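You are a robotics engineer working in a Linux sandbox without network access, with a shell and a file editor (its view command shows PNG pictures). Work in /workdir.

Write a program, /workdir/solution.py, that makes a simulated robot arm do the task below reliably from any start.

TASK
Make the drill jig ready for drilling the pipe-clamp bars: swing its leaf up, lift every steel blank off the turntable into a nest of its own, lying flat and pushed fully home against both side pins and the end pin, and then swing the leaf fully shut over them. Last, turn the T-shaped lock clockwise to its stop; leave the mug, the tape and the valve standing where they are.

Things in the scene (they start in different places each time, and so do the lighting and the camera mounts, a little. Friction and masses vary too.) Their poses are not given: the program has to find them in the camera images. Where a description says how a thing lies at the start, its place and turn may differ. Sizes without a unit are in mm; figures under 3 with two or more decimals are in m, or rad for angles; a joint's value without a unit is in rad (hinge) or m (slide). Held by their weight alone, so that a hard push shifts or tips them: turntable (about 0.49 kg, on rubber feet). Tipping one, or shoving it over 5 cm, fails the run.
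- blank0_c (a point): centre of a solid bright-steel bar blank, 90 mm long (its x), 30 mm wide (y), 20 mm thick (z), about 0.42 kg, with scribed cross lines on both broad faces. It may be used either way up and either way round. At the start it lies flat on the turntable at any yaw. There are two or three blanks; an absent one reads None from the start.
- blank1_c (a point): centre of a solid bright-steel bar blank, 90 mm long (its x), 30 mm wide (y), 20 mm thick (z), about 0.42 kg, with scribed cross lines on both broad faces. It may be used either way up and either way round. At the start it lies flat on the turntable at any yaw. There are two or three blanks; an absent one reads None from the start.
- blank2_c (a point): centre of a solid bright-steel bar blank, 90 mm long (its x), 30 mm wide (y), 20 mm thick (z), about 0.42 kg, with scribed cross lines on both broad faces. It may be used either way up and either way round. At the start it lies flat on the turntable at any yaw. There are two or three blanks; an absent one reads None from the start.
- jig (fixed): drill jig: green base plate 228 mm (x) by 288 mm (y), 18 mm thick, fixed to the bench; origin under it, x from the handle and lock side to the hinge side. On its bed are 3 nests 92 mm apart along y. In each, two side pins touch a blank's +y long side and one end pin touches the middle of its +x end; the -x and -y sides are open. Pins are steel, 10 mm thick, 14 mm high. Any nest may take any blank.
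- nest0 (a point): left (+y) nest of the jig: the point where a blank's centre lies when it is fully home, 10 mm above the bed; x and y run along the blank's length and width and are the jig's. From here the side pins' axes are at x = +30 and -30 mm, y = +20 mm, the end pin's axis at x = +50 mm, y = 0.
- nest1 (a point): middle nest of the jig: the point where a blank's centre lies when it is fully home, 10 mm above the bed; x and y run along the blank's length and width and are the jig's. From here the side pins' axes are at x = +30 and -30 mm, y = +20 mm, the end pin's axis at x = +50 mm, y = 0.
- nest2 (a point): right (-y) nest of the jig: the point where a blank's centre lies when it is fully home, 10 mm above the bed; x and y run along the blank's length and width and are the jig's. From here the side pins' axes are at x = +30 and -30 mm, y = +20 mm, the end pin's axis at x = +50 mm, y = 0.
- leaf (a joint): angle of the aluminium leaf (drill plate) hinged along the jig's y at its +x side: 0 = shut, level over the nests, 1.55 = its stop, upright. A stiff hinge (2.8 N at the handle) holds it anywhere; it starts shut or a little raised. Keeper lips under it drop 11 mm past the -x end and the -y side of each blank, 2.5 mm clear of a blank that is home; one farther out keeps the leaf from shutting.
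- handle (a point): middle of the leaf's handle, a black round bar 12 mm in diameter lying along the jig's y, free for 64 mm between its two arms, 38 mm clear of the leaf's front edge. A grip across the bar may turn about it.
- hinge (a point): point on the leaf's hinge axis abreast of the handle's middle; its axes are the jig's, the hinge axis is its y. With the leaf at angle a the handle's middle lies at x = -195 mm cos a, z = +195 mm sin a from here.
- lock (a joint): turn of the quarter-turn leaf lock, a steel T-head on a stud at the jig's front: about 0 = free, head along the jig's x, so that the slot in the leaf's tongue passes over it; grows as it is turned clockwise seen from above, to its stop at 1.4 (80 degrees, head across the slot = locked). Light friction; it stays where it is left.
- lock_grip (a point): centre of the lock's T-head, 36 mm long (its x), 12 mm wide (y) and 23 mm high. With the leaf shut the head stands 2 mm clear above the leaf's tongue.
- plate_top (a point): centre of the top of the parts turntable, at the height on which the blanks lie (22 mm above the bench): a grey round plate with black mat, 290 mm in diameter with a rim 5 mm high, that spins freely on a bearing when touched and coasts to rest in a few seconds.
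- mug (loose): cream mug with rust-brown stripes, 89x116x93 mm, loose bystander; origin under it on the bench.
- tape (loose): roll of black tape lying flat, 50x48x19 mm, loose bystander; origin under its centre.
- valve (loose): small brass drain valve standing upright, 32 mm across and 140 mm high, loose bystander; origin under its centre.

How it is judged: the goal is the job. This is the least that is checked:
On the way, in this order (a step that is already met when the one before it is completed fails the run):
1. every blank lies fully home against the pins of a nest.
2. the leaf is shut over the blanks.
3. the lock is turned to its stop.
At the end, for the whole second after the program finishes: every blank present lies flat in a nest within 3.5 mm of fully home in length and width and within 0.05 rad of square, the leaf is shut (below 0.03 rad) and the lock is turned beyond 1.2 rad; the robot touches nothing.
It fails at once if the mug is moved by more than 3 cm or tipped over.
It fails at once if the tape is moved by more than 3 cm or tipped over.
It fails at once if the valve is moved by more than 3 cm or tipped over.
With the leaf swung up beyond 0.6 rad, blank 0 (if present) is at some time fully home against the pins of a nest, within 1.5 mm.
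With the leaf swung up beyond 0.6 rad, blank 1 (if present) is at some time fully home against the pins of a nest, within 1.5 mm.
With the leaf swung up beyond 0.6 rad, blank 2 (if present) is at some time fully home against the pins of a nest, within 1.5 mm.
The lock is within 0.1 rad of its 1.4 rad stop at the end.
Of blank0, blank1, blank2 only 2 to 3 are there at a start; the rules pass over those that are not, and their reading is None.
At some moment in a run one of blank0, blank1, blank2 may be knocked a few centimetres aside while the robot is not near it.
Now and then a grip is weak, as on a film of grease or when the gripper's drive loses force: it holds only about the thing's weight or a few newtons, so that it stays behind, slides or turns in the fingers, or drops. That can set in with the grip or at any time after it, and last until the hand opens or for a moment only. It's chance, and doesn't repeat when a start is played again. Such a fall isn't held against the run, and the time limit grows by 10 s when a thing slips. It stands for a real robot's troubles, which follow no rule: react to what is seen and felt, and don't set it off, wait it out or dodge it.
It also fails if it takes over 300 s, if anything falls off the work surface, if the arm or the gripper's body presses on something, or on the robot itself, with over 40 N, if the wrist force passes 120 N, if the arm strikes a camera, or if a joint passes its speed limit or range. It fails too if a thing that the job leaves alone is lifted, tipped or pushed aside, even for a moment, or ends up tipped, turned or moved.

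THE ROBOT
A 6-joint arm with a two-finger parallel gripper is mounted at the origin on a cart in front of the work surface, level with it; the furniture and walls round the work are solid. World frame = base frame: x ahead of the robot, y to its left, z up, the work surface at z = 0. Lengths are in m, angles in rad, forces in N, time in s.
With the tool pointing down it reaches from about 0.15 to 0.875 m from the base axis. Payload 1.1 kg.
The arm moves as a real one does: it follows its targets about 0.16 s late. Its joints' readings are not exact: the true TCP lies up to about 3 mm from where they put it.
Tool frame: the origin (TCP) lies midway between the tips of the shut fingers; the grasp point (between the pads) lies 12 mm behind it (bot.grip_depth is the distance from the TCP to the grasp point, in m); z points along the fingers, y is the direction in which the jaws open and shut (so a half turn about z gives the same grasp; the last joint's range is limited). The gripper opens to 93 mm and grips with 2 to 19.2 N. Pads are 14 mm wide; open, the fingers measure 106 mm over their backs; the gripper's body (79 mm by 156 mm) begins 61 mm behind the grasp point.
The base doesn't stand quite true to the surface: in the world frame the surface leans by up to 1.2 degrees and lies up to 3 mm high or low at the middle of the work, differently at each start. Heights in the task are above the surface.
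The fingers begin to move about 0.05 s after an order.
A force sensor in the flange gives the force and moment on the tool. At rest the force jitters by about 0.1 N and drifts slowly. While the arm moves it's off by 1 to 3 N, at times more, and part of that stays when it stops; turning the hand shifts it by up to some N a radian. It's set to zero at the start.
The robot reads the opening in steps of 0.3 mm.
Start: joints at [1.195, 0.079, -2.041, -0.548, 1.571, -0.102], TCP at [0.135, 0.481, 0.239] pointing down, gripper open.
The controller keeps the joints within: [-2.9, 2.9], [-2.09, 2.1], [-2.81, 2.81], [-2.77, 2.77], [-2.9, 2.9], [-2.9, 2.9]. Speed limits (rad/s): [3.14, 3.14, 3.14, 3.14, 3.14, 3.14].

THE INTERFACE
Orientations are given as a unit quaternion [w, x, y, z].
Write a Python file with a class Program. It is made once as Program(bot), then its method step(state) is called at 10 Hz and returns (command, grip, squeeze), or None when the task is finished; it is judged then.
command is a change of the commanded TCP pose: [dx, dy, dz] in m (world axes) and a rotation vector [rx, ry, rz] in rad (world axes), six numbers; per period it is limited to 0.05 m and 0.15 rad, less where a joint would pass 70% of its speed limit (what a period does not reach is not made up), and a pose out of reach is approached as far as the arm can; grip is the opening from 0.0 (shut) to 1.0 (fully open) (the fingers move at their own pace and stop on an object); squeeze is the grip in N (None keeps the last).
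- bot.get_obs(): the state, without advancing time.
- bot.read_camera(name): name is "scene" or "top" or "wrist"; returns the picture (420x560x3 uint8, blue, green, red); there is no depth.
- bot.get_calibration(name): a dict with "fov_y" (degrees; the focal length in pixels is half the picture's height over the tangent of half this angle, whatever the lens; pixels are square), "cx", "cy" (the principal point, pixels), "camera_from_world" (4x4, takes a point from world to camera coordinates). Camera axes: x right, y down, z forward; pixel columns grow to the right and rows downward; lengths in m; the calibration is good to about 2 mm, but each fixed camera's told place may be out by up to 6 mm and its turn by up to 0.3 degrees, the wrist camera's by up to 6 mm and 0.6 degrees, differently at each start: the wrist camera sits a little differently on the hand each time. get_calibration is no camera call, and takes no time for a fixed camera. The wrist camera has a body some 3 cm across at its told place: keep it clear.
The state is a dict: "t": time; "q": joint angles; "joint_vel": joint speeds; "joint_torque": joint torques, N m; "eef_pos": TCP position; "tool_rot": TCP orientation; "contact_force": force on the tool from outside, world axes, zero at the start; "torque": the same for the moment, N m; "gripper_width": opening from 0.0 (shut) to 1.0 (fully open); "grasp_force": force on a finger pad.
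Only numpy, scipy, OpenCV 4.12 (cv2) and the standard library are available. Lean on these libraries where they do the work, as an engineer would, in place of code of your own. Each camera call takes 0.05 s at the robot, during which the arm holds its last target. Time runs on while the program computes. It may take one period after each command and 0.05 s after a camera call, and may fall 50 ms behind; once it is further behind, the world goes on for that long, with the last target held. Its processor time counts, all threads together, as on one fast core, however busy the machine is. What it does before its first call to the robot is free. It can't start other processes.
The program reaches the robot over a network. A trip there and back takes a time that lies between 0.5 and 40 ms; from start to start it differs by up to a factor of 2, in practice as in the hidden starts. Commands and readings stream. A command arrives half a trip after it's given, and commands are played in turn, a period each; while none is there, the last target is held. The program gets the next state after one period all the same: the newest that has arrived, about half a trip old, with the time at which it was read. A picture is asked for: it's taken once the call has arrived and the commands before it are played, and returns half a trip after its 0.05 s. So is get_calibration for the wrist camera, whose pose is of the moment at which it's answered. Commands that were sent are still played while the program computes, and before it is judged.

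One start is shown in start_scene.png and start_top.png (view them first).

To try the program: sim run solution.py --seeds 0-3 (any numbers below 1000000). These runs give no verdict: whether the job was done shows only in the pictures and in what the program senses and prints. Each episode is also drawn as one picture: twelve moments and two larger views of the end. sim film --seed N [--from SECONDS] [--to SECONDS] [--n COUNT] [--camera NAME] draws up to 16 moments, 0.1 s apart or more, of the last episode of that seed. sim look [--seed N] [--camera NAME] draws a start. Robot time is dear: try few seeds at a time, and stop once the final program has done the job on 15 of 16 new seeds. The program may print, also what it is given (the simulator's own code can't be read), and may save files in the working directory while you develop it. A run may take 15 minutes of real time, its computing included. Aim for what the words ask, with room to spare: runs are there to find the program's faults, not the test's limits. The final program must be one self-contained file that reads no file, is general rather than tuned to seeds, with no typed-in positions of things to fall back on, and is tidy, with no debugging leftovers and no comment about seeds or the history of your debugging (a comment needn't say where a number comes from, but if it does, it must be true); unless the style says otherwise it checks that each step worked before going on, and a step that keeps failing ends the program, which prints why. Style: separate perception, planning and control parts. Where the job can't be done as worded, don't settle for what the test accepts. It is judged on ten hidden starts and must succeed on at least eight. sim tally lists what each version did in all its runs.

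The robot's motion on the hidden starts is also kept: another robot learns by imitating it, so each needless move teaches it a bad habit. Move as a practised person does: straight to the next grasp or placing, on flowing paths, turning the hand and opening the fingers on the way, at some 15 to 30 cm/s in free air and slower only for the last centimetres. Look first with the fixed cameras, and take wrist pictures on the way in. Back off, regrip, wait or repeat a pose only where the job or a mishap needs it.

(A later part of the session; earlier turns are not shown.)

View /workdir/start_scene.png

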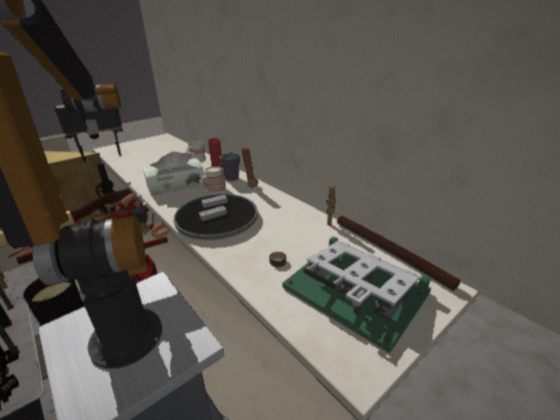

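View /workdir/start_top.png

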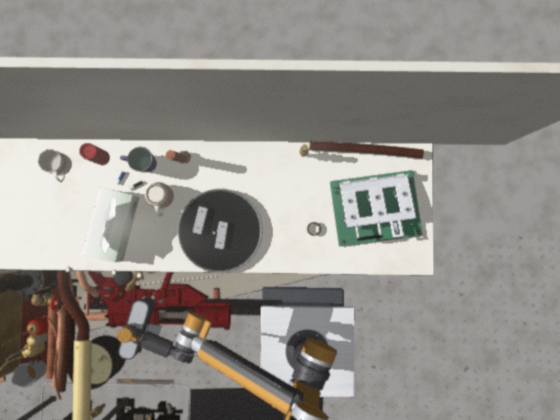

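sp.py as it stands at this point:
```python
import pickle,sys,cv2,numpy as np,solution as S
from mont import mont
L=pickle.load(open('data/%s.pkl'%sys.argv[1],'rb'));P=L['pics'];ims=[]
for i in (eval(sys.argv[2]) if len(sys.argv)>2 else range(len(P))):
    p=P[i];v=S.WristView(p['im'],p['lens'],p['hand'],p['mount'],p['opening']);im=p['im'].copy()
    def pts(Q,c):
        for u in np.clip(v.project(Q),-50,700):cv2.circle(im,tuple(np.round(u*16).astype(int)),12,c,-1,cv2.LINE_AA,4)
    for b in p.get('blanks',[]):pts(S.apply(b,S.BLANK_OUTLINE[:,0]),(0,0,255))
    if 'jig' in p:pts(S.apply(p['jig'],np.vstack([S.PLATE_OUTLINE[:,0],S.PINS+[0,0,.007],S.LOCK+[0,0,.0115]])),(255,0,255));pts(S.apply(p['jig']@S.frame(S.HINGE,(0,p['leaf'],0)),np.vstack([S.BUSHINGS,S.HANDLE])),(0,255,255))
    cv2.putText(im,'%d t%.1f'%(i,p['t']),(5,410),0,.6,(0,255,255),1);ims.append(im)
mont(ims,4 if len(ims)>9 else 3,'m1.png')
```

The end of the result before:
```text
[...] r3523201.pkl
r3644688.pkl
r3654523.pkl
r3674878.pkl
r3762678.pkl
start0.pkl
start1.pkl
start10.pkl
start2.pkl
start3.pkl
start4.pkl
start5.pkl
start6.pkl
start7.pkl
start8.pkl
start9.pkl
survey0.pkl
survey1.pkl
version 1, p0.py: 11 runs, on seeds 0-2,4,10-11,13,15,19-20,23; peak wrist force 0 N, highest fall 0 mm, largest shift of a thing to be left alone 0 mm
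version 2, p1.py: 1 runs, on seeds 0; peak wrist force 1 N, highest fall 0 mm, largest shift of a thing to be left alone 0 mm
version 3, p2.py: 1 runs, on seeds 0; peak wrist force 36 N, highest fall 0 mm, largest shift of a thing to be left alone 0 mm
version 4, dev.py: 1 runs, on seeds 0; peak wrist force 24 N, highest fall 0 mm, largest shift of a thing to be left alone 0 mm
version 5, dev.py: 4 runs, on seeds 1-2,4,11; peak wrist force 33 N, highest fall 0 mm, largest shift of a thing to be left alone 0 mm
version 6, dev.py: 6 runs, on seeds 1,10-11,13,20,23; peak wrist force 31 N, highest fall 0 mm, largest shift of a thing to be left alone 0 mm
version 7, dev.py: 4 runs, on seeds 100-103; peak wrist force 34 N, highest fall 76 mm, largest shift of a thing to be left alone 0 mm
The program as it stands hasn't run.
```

```bash
cd /workdir && sed -n 890,925p solution.py; echo ......; sed -n 1240,1500p solution.py; wc -l solution.py
```

View /workdir/start_scene.png

```bash
cd /workdir && python3 -c "
import pickle
for r in ['r3674878','r3654523','r3762678','r3644688']:
    L=pickle.load(open('data/%s.pkl'%r,'rb'));print(r,len(L['pics']),L['log'][-1]['t'])
"; python3 sp.py r3674878 "range(len(P)-12,len(P))"
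```

```text
    def lock_grip(self, turn):
        return pose_of(hand_at(self.scene.jig.base, LOCK - 4 * MM * UP, -turn))

    def blank_grip(self, place, yaw, along=0.0):
        """Level across a blank, from the end that is nearer to `yaw`, `along` from its middle."""
        base = self.scene.jig.base
        local = relative(base, place)
        wanted = yaw - heading(base)
        level = base @ frame(local[:3, 3], (wanted + wrap(heading(local) - wanted, np.pi)) * UP)
        return pose_of(hand_at(level, BLANK_GRIP + (along, 0, 0), lean=BLANK_LEAN))

    def grip_options(self, blank, start):
        """(cost, room, pose, along, opening) for each way of gripping a blank."""
        jig = self.scene.jig
        boxes = [(other.place, BLANK_HALF) for other in self.scene.blanks if other is not blank]
        boxes += [jig.lock_box(), *jig.pin_boxes()]
        ways = list(product((0, np.pi), (0, 10 * MM, -10 * MM)))
        poses = np.array([self.blank_grip(blank.place, heading(blank.place) + flip, along) for flip, along in ways])
        hovers = np.array([shifted(pose, 0.05 * UP) for pose in poses])
        rooms = np.minimum(self.arm_clearance(poses), self.arm_clearance(hovers))
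        options = []
        for opening in (52 * MM, 40 * MM):
            tips = poses[:, None, :3] + np.vstack(both_fingers(self.FINGER, opening)) @ rotations(poses).inv().as_matrix()
            gaps = np.min([box_distance(tips, *box) for box in boxes], axis=(0, 2))
            for pose, (_, along), room, gap in zip(poses, ways, rooms, gaps):
                turning = abs(pose[3] - start[3]) + abs(pose[3] - heading(jig.base))
                cost = (np.linalg.norm(pose[:3] - start[:3]) + 0.1 * turning + 30 * abs(along) - 8 * opening
                        + 100 * max(self.MARGIN - room, 0) + 200 * max(5 * MM - gap, 0))
                options.append((cost, min(room, gap + 2 * MM), pose, along, opening))
        return options

    def next_pick(self, start):
        """The loose blank to take next, those astray in the jig first, and how; None if none can be reached."""
        choices = [(cost - (distance(blank.place, self.scene.jig.base) < 0.17), blank, pose, along, opening)
                   for blank in self.scene.loose
                   for cost, room, pose, along, opening in self.grip_options(blank, start) if room > 2 * MM]
......
        return True

    def shut_leaf(self):
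        """Shut the leaf and head for the lock, checking on the way; False if it would not shut."""
        arm, jig = self.arm, self.scene.jig
        for _ in range(2):
            if not (yield from self.swing_leaf(opening=False)):
                return False
            self.travel(self.planner.lock_grip(0.0), 0.05 * UP)
            yield from arm.run(0.045)
            arm.opening = 36 * MM
            jig.observe((yield from self.picture()), [], (0.0, 0.3))
            if jig.leaf < LEAF_SHUT:
                return True
            print(f"The leaf is still {jig.leaf:.2f} rad open.")
            yield from arm.brake()
            self.leave = 0.03 * UP
        return False

    # ---- the blanks

    def load(self):
        """Seat every blank that is not known to be home."""
        scene = self.scene
        last_seen = scene.table
        for _ in range(7 * len(NESTS)):
            if len(scene.blanks) < scene.count:
                yield from self.search(last_seen)
            if scene.loaded:
                return
            picked = yield from self.pick()
            if picked is not None:
                yield from self.place(picked)
            last_seen = self.arm.pose[:2]
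        if not scene.loaded:
            raise Failure("the blanks cannot all be seated")

    def search(self, first):
        """Look for a missing blank where it may have fallen or been knocked to."""
        scene, arm = self.scene, self.arm
        jig = scene.jig.base[:2, 3]
        arm.opening = MAX_OPENING
        for point in (first, (jig + scene.table) / 2, jig, scene.table, jig - (0.12, 0)):
            self.travel(self.planner.lookout(point), 0.01 * UP)
            yield from arm.run()
            yield from self.look()
            if len(scene.blanks) >= scene.count:
                return
        raise Failure("a blank is missing, or does not lie on a broad face")

    def close_in(self, blank, along):
        """Steer by two looks on the way to a blank; returns it as last seen, or None if it is not there."""
        arm, scene = self.arm, self.scene
        allowed = 0.018
        for left in (0.13, 0.044):
            last = left < 0.1
            if not last and arm.left < 0.1:
                continue
            yield from arm.run(left)
            seen = yield from self.look()
            found = scene.nearest(blank.place, allowed)
            if last and found not in seen:
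                yield from arm.brake()  # it has moved, is still coasting round, or a finger hid it
                seen = yield from self.look()
                if found in scene.blanks and found not in seen:
                    scene.blanks.remove(found)
                return None
            if found is None or found.nest is not None:
                return None
            blank, allowed = found, 0.009 if found in seen else allowed
            arm.retarget(self.planner.blank_grip(blank.place, arm.path[-1, 3], along))
        return blank

    def pick(self):
        """Grip the next blank; returns its frame, or None if the plan has to be made anew."""
        arm, scene = self.arm, self.scene
        choice = self.planner.next_pick(arm.pose)
        if choice is None:
            raise Failure("no blank can be gripped without a collision")
        blank, goal, along, arm.opening = choice
        self.travel(goal, 0.085 * UP)
        blank = yield from self.close_in(blank, along)
        if blank is None:
            return None
        zero = arm.force
        if not (yield from arm.run(unless=lambda: (arm.force - zero)[2] > 8)):
            print("A finger landed on something.")
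            yield from arm.back_out(0.07 * UP)
            return None
        yield from arm.catch_up()
        if abs((yield from arm.grip(19.2)) - 2 * BLANK_HALF[1]) > 4 * MM:
            print("The fingers did not close squarely on the blank.")
            yield from arm.release(52 * MM)
            yield from arm.back_out(0.07 * UP)
            return None
        scene.blanks.remove(blank)
        self.leave = 0.068 * UP
        return blank.place

    def place(self, picked):
        """Carry the gripped blank to a nest, push it home, let go and look how it lies."""
        arm, jig, planner = self.arm, self.scene.jig, self.planner
        index = planner.next_nest(picked)
        standoff = np.array([4.5, 3.5, 1.0]) * MM
        in_hand = relative(arm.hand, picked)
        in_hand[1, 3] = 0.0

        def axes():
            return jig.base[:3, :3].T * [[1], [1], [-1]]

        def goal():
            return shifted(planner.nest_grip(index, in_hand), -standoff @ axes())

        def dropped():
            return arm.width < 1.2 * BLANK_HALF[1]

        self.travel(goal(), 0.075 * UP, holding=True)
        held = yield from arm.run(0.044, unless=dropped)
        if held:
            view = yield from self.picture()
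            expected = view.hand @ in_hand
            for place in find_blanks(view, jig, [jig.height(expected[:3, 3])]):
                if distance(place, expected) < 0.03:
                    in_hand = relative(view.hand, place)
            jig.observe(view, [view.hand @ in_hand] + [blank.place for blank in self.scene.blanks])
            arm.retarget(goal())
            held = yield from arm.run(0.015, unless=dropped)
        if held:
            zero = arm.force
            yield from arm.run(unless=lambda: (arm.force - zero)[2] > 6)
            yield from arm.slide_home(axes(), standoff, zero)
        yield from (self.inspect(index) if held else self.recover())

    def inspect(self, index):
        """Let go of the blank in a nest and look, while rising, whether it lies home."""
        arm = self.arm
        placed = Blank(self.scene.jig.nest(index))
        self.scene.blanks.append(placed)
        yield from arm.release(52 * MM)
        arm.follow(spline([arm.pose, shifted(arm.pose, rotations(arm.pose).apply((0, 0, -0.12)))]), 0.15, 0.15)
        yield from arm.run(0.075)
        for _ in range(3):
            yield from self.look()
            if placed not in self.scene.blanks:  # a sighting has taken its place
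                break

    def recover(self):
        print("The blank slipped from the fingers.")
        yield from self.arm.brake()
        yield from self.arm.release(52 * MM)
        yield from self.look()

    # ---- the lock

    def turn_lock(self):
        """Turn the T-head to its stop. It follows the hand as long as the jaws stay shut flat on it."""
        arm, planner = self.arm, self.planner
        turn = 0.0
        arm.retarget(planner.lock_grip(turn))
        for _ in range(self.TRIES):
            yield from arm.run()
            yield from arm.catch_up()
            width = yield from arm.grip(15.0)
            if abs(width - 2 * LOCK_HALF[1]) < 2 * MM:
                arm.follow(spline([arm.pose, planner.lock_grip(LOCK_STOP + 0.05)]))
                followed = yield from arm.run(unless=lambda: abs(arm.width - width) > 2.5 * MM)
                yield from arm.hold(2)
                if followed and abs(arm.width - width) < 1.3 * MM:
                    yield from arm.release(36 * MM)
                    arm.follow(spline([arm.pose, shifted(arm.pose, 0.07 * UP)]), arrival=0.1)
                    yield from arm.run()
                    return
            print("The lock did not follow the fingers.")
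            lag = np.clip((arm.width - 2 * LOCK_HALF[1]) / (14 * MM), 0, 1.2)
            turn = np.clip(heading(self.scene.jig.base) - arm.pose[3] - lag, 0, LOCK_STOP)
            yield from arm.release(50 * MM)
            arm.follow(spline([arm.pose, planner.lock_grip(turn)]))
        raise Failure("the lock cannot be turned")
1417 solution.py
```

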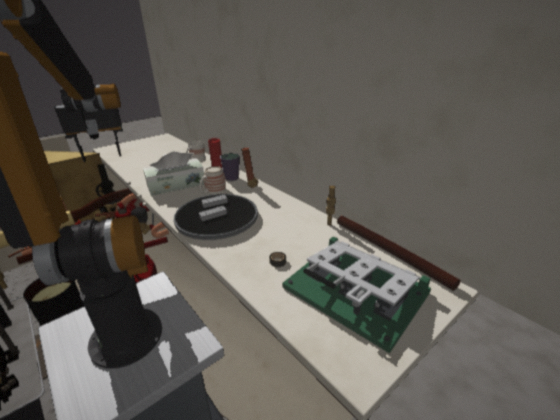

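```text
r3674878 26 39.5417
r3654523 25 38.0667
r3762678 78 109.9333
r3644688 21 29.6083
```

View /workdir/m1.png

View /workdir/start_top.png

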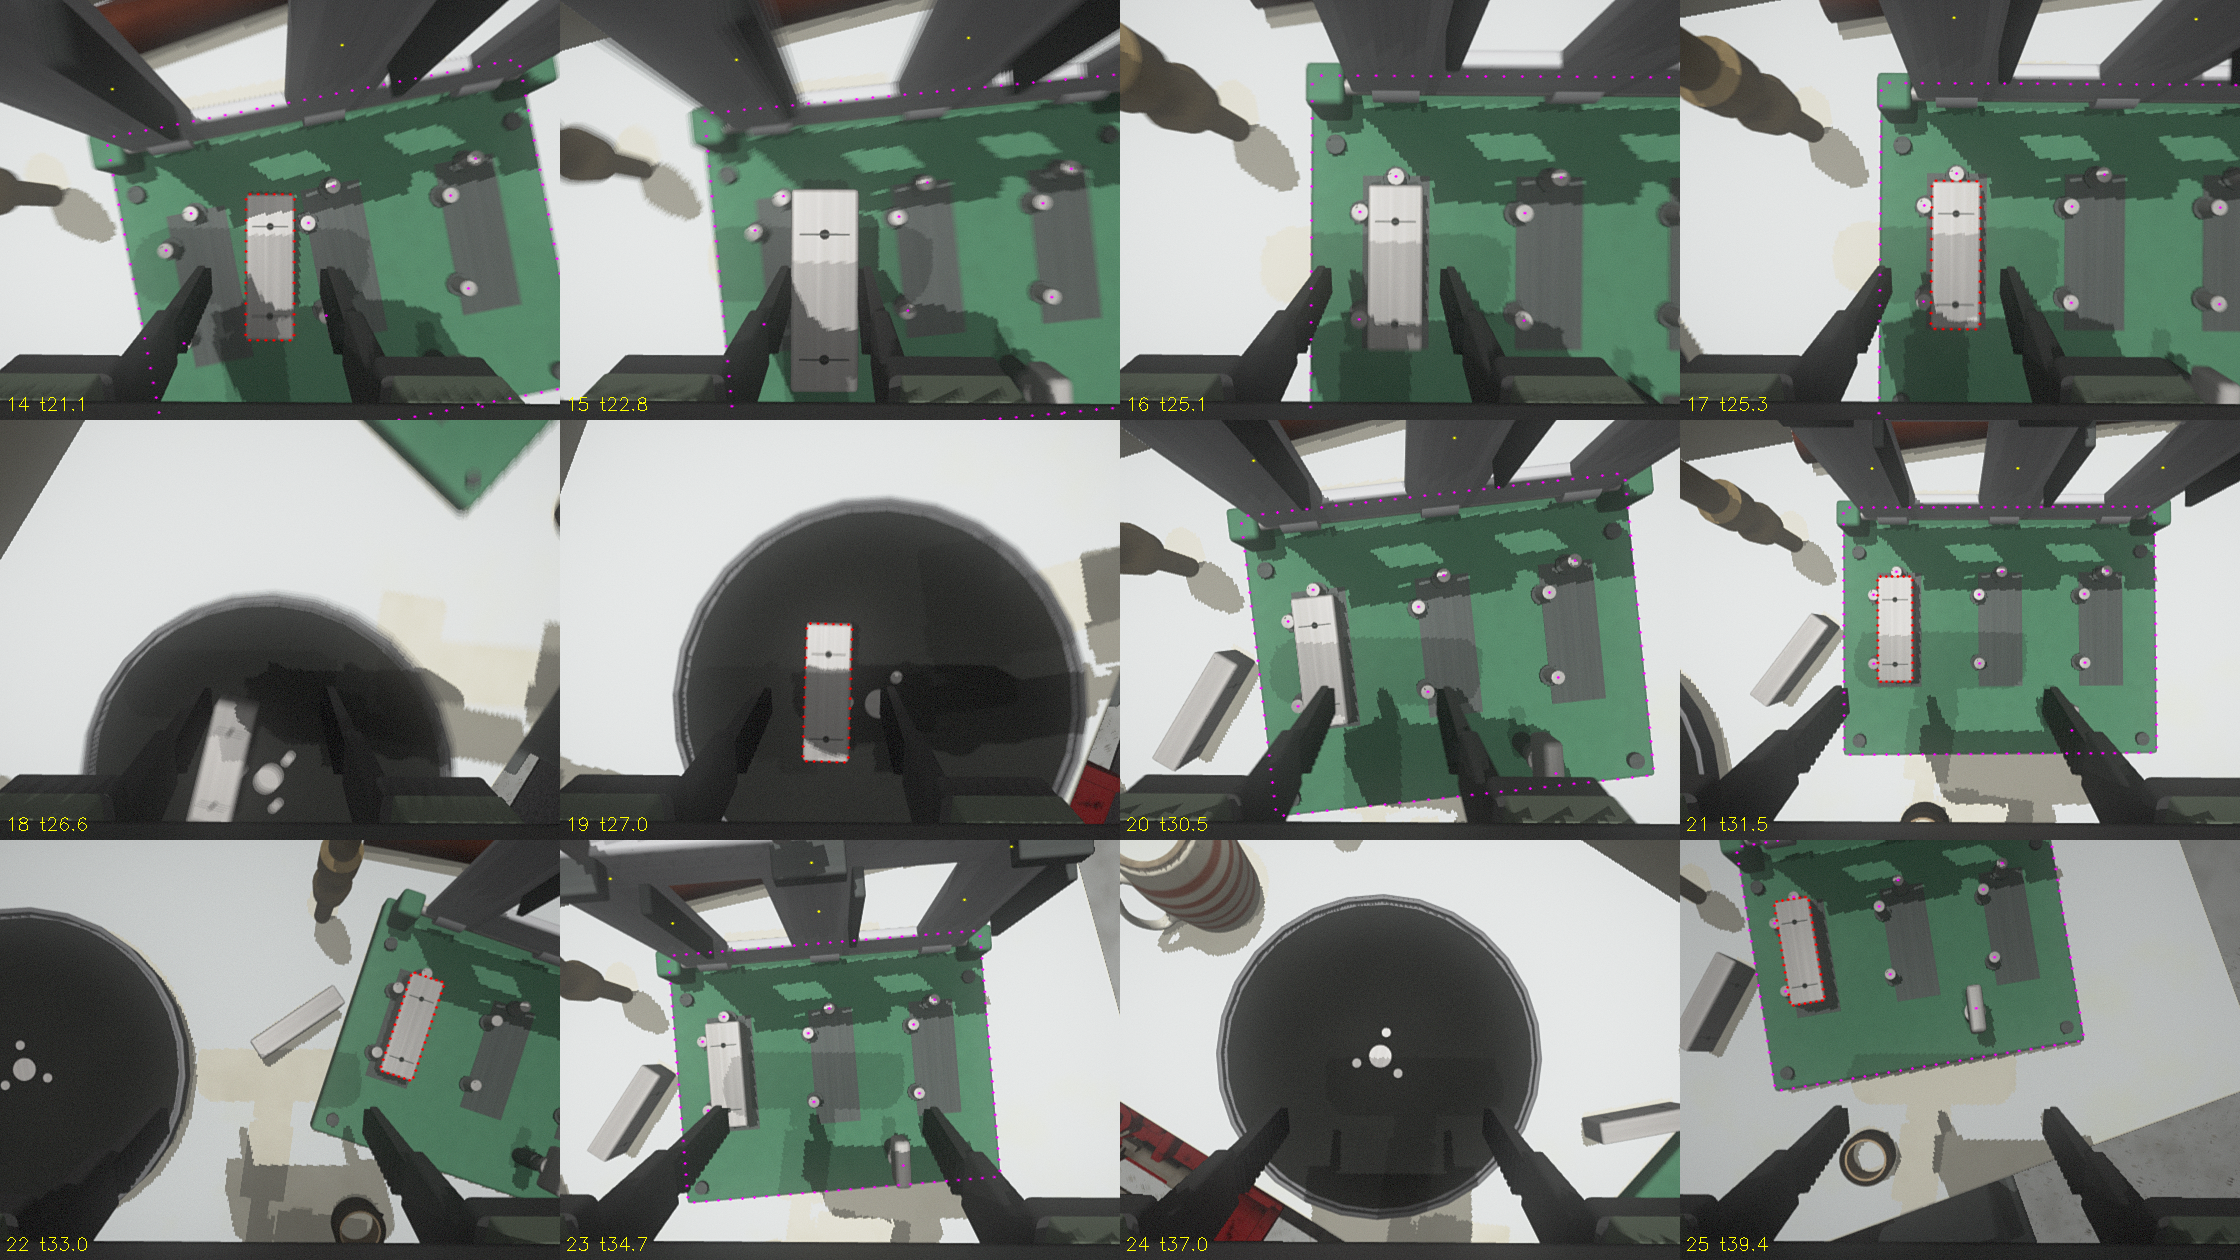

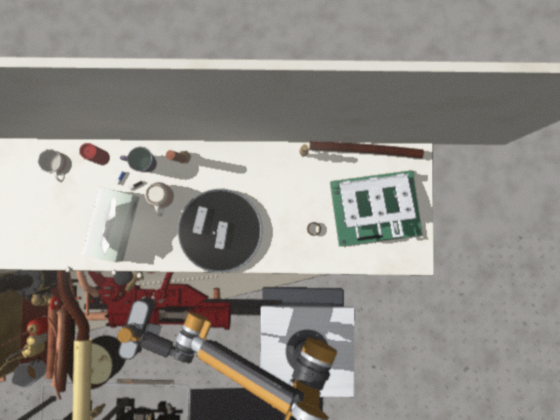

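```bash
cd /workdir && cat > t4.py <<'E'
import pickle,sys,numpy as np,solution as S,types
np.set_printoptions(precision=1,suppress=True,linewidth=170)
for r in ['r3654523','r3644688']:
    L=pickle.load(open('data/%s.pkl'%r,'rb'));tb,wall,valve,J=L['scene_']
    p=[p for p in L['pics'] if p.get('blanks')][-1]
    sc=S.Scene(types.SimpleNamespace(jig=J,table=tb,wall=wall,valve=valve,blanks=p['blanks']));sc.jig.leaf=1.52
    pl=S.Planner(sc,types.SimpleNamespace(mount=p['mount']))
    for b in sc.blanks:
        l=S.relative(J,b.place);print(r,l[:3,3]*1e3,S.heading(l),l[2,0])
        for c,room,pose,al,op in pl.grip_options(b,L['log'][-1]['pose']):print('   %.2f room %.1f arm %.1f yaw %.2f'%(c,room*1e3,pl.arm_clearance(pose[None])[0]*1e3,pose[3]),al,op)
E
python3 t4.py; python3 sp.py r3654523 "range(len(P)-6,len(P))"; cp m1.png m3.png; python3 sp.py r3644688 "range(len(P)-9,len(P))"
```

View /workdir/m1.png

View /workdir/m3.png

```text
r3654523 [ -39.3 -109.9   28.3] -0.008978685191212036 0.0007400128723691335
   0.82 room 2.0 arm 29.6 yaw 0.02 0 0.052000000000000005
   1.13 room 2.0 arm 29.8 yaw 0.02 0.01 0.052000000000000005
   0.12 room 7.2 arm 29.3 yaw 0.02 -0.01 0.052000000000000005
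   6.83 room -45.7 arm -45.7 yaw -3.12 0 0.052000000000000005
   6.10 room -45.5 arm -45.5 yaw -3.12 0.01 0.052000000000000005
   7.14 room -45.9 arm -45.9 yaw -3.12 -0.01 0.052000000000000005
   -0.08 room 8.0 arm 29.6 yaw 0.02 0 0.04
   0.23 room 8.0 arm 29.8 yaw 0.02 0.01 0.04
   0.22 room 9.9 arm 29.3 yaw 0.02 -0.01 0.04
   5.92 room -45.7 arm -45.7 yaw -3.12 0 0.04
   6.20 room -45.5 arm -45.5 yaw -3.12 0.01 0.04
   6.24 room -45.9 arm -45.9 yaw -3.12 -0.01 0.04
r3644688 [ -56.4 -107.8   30. ] -0.15617757490843673 2.5681821867189082e-17
   -0.03 room 9.6 arm 31.9 yaw -0.02 0 0.052000000000000005
   1.05 room 3.1 arm 32.0 yaw -0.02 0.01 0.052000000000000005
   0.27 room 19.4 arm 31.8 yaw -0.02 -0.01 0.052000000000000005
   4.69 room -35.4 arm -35.4 yaw 3.13 0 0.052000000000000005
   4.96 room -35.1 arm -35.1 yaw 3.13 0.01 0.052000000000000005
   5.68 room -35.8 arm -35.8 yaw 3.13 -0.01 0.052000000000000005
   0.07 room 12.1 arm 31.9 yaw -0.02 0 0.04
   0.37 room 9.1 arm 32.0 yaw -0.02 0.01 0.04
   0.37 room 20.8 arm 31.8 yaw -0.02 -0.01 0.04
   4.79 room -35.4 arm -35.4 yaw 3.13 0 0.04
   5.05 room -35.1 arm -35.1 yaw 3.13 0.01 0.04
   5.12 room -35.8 arm -35.8 yaw 3.13 -0.01 0.04
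```

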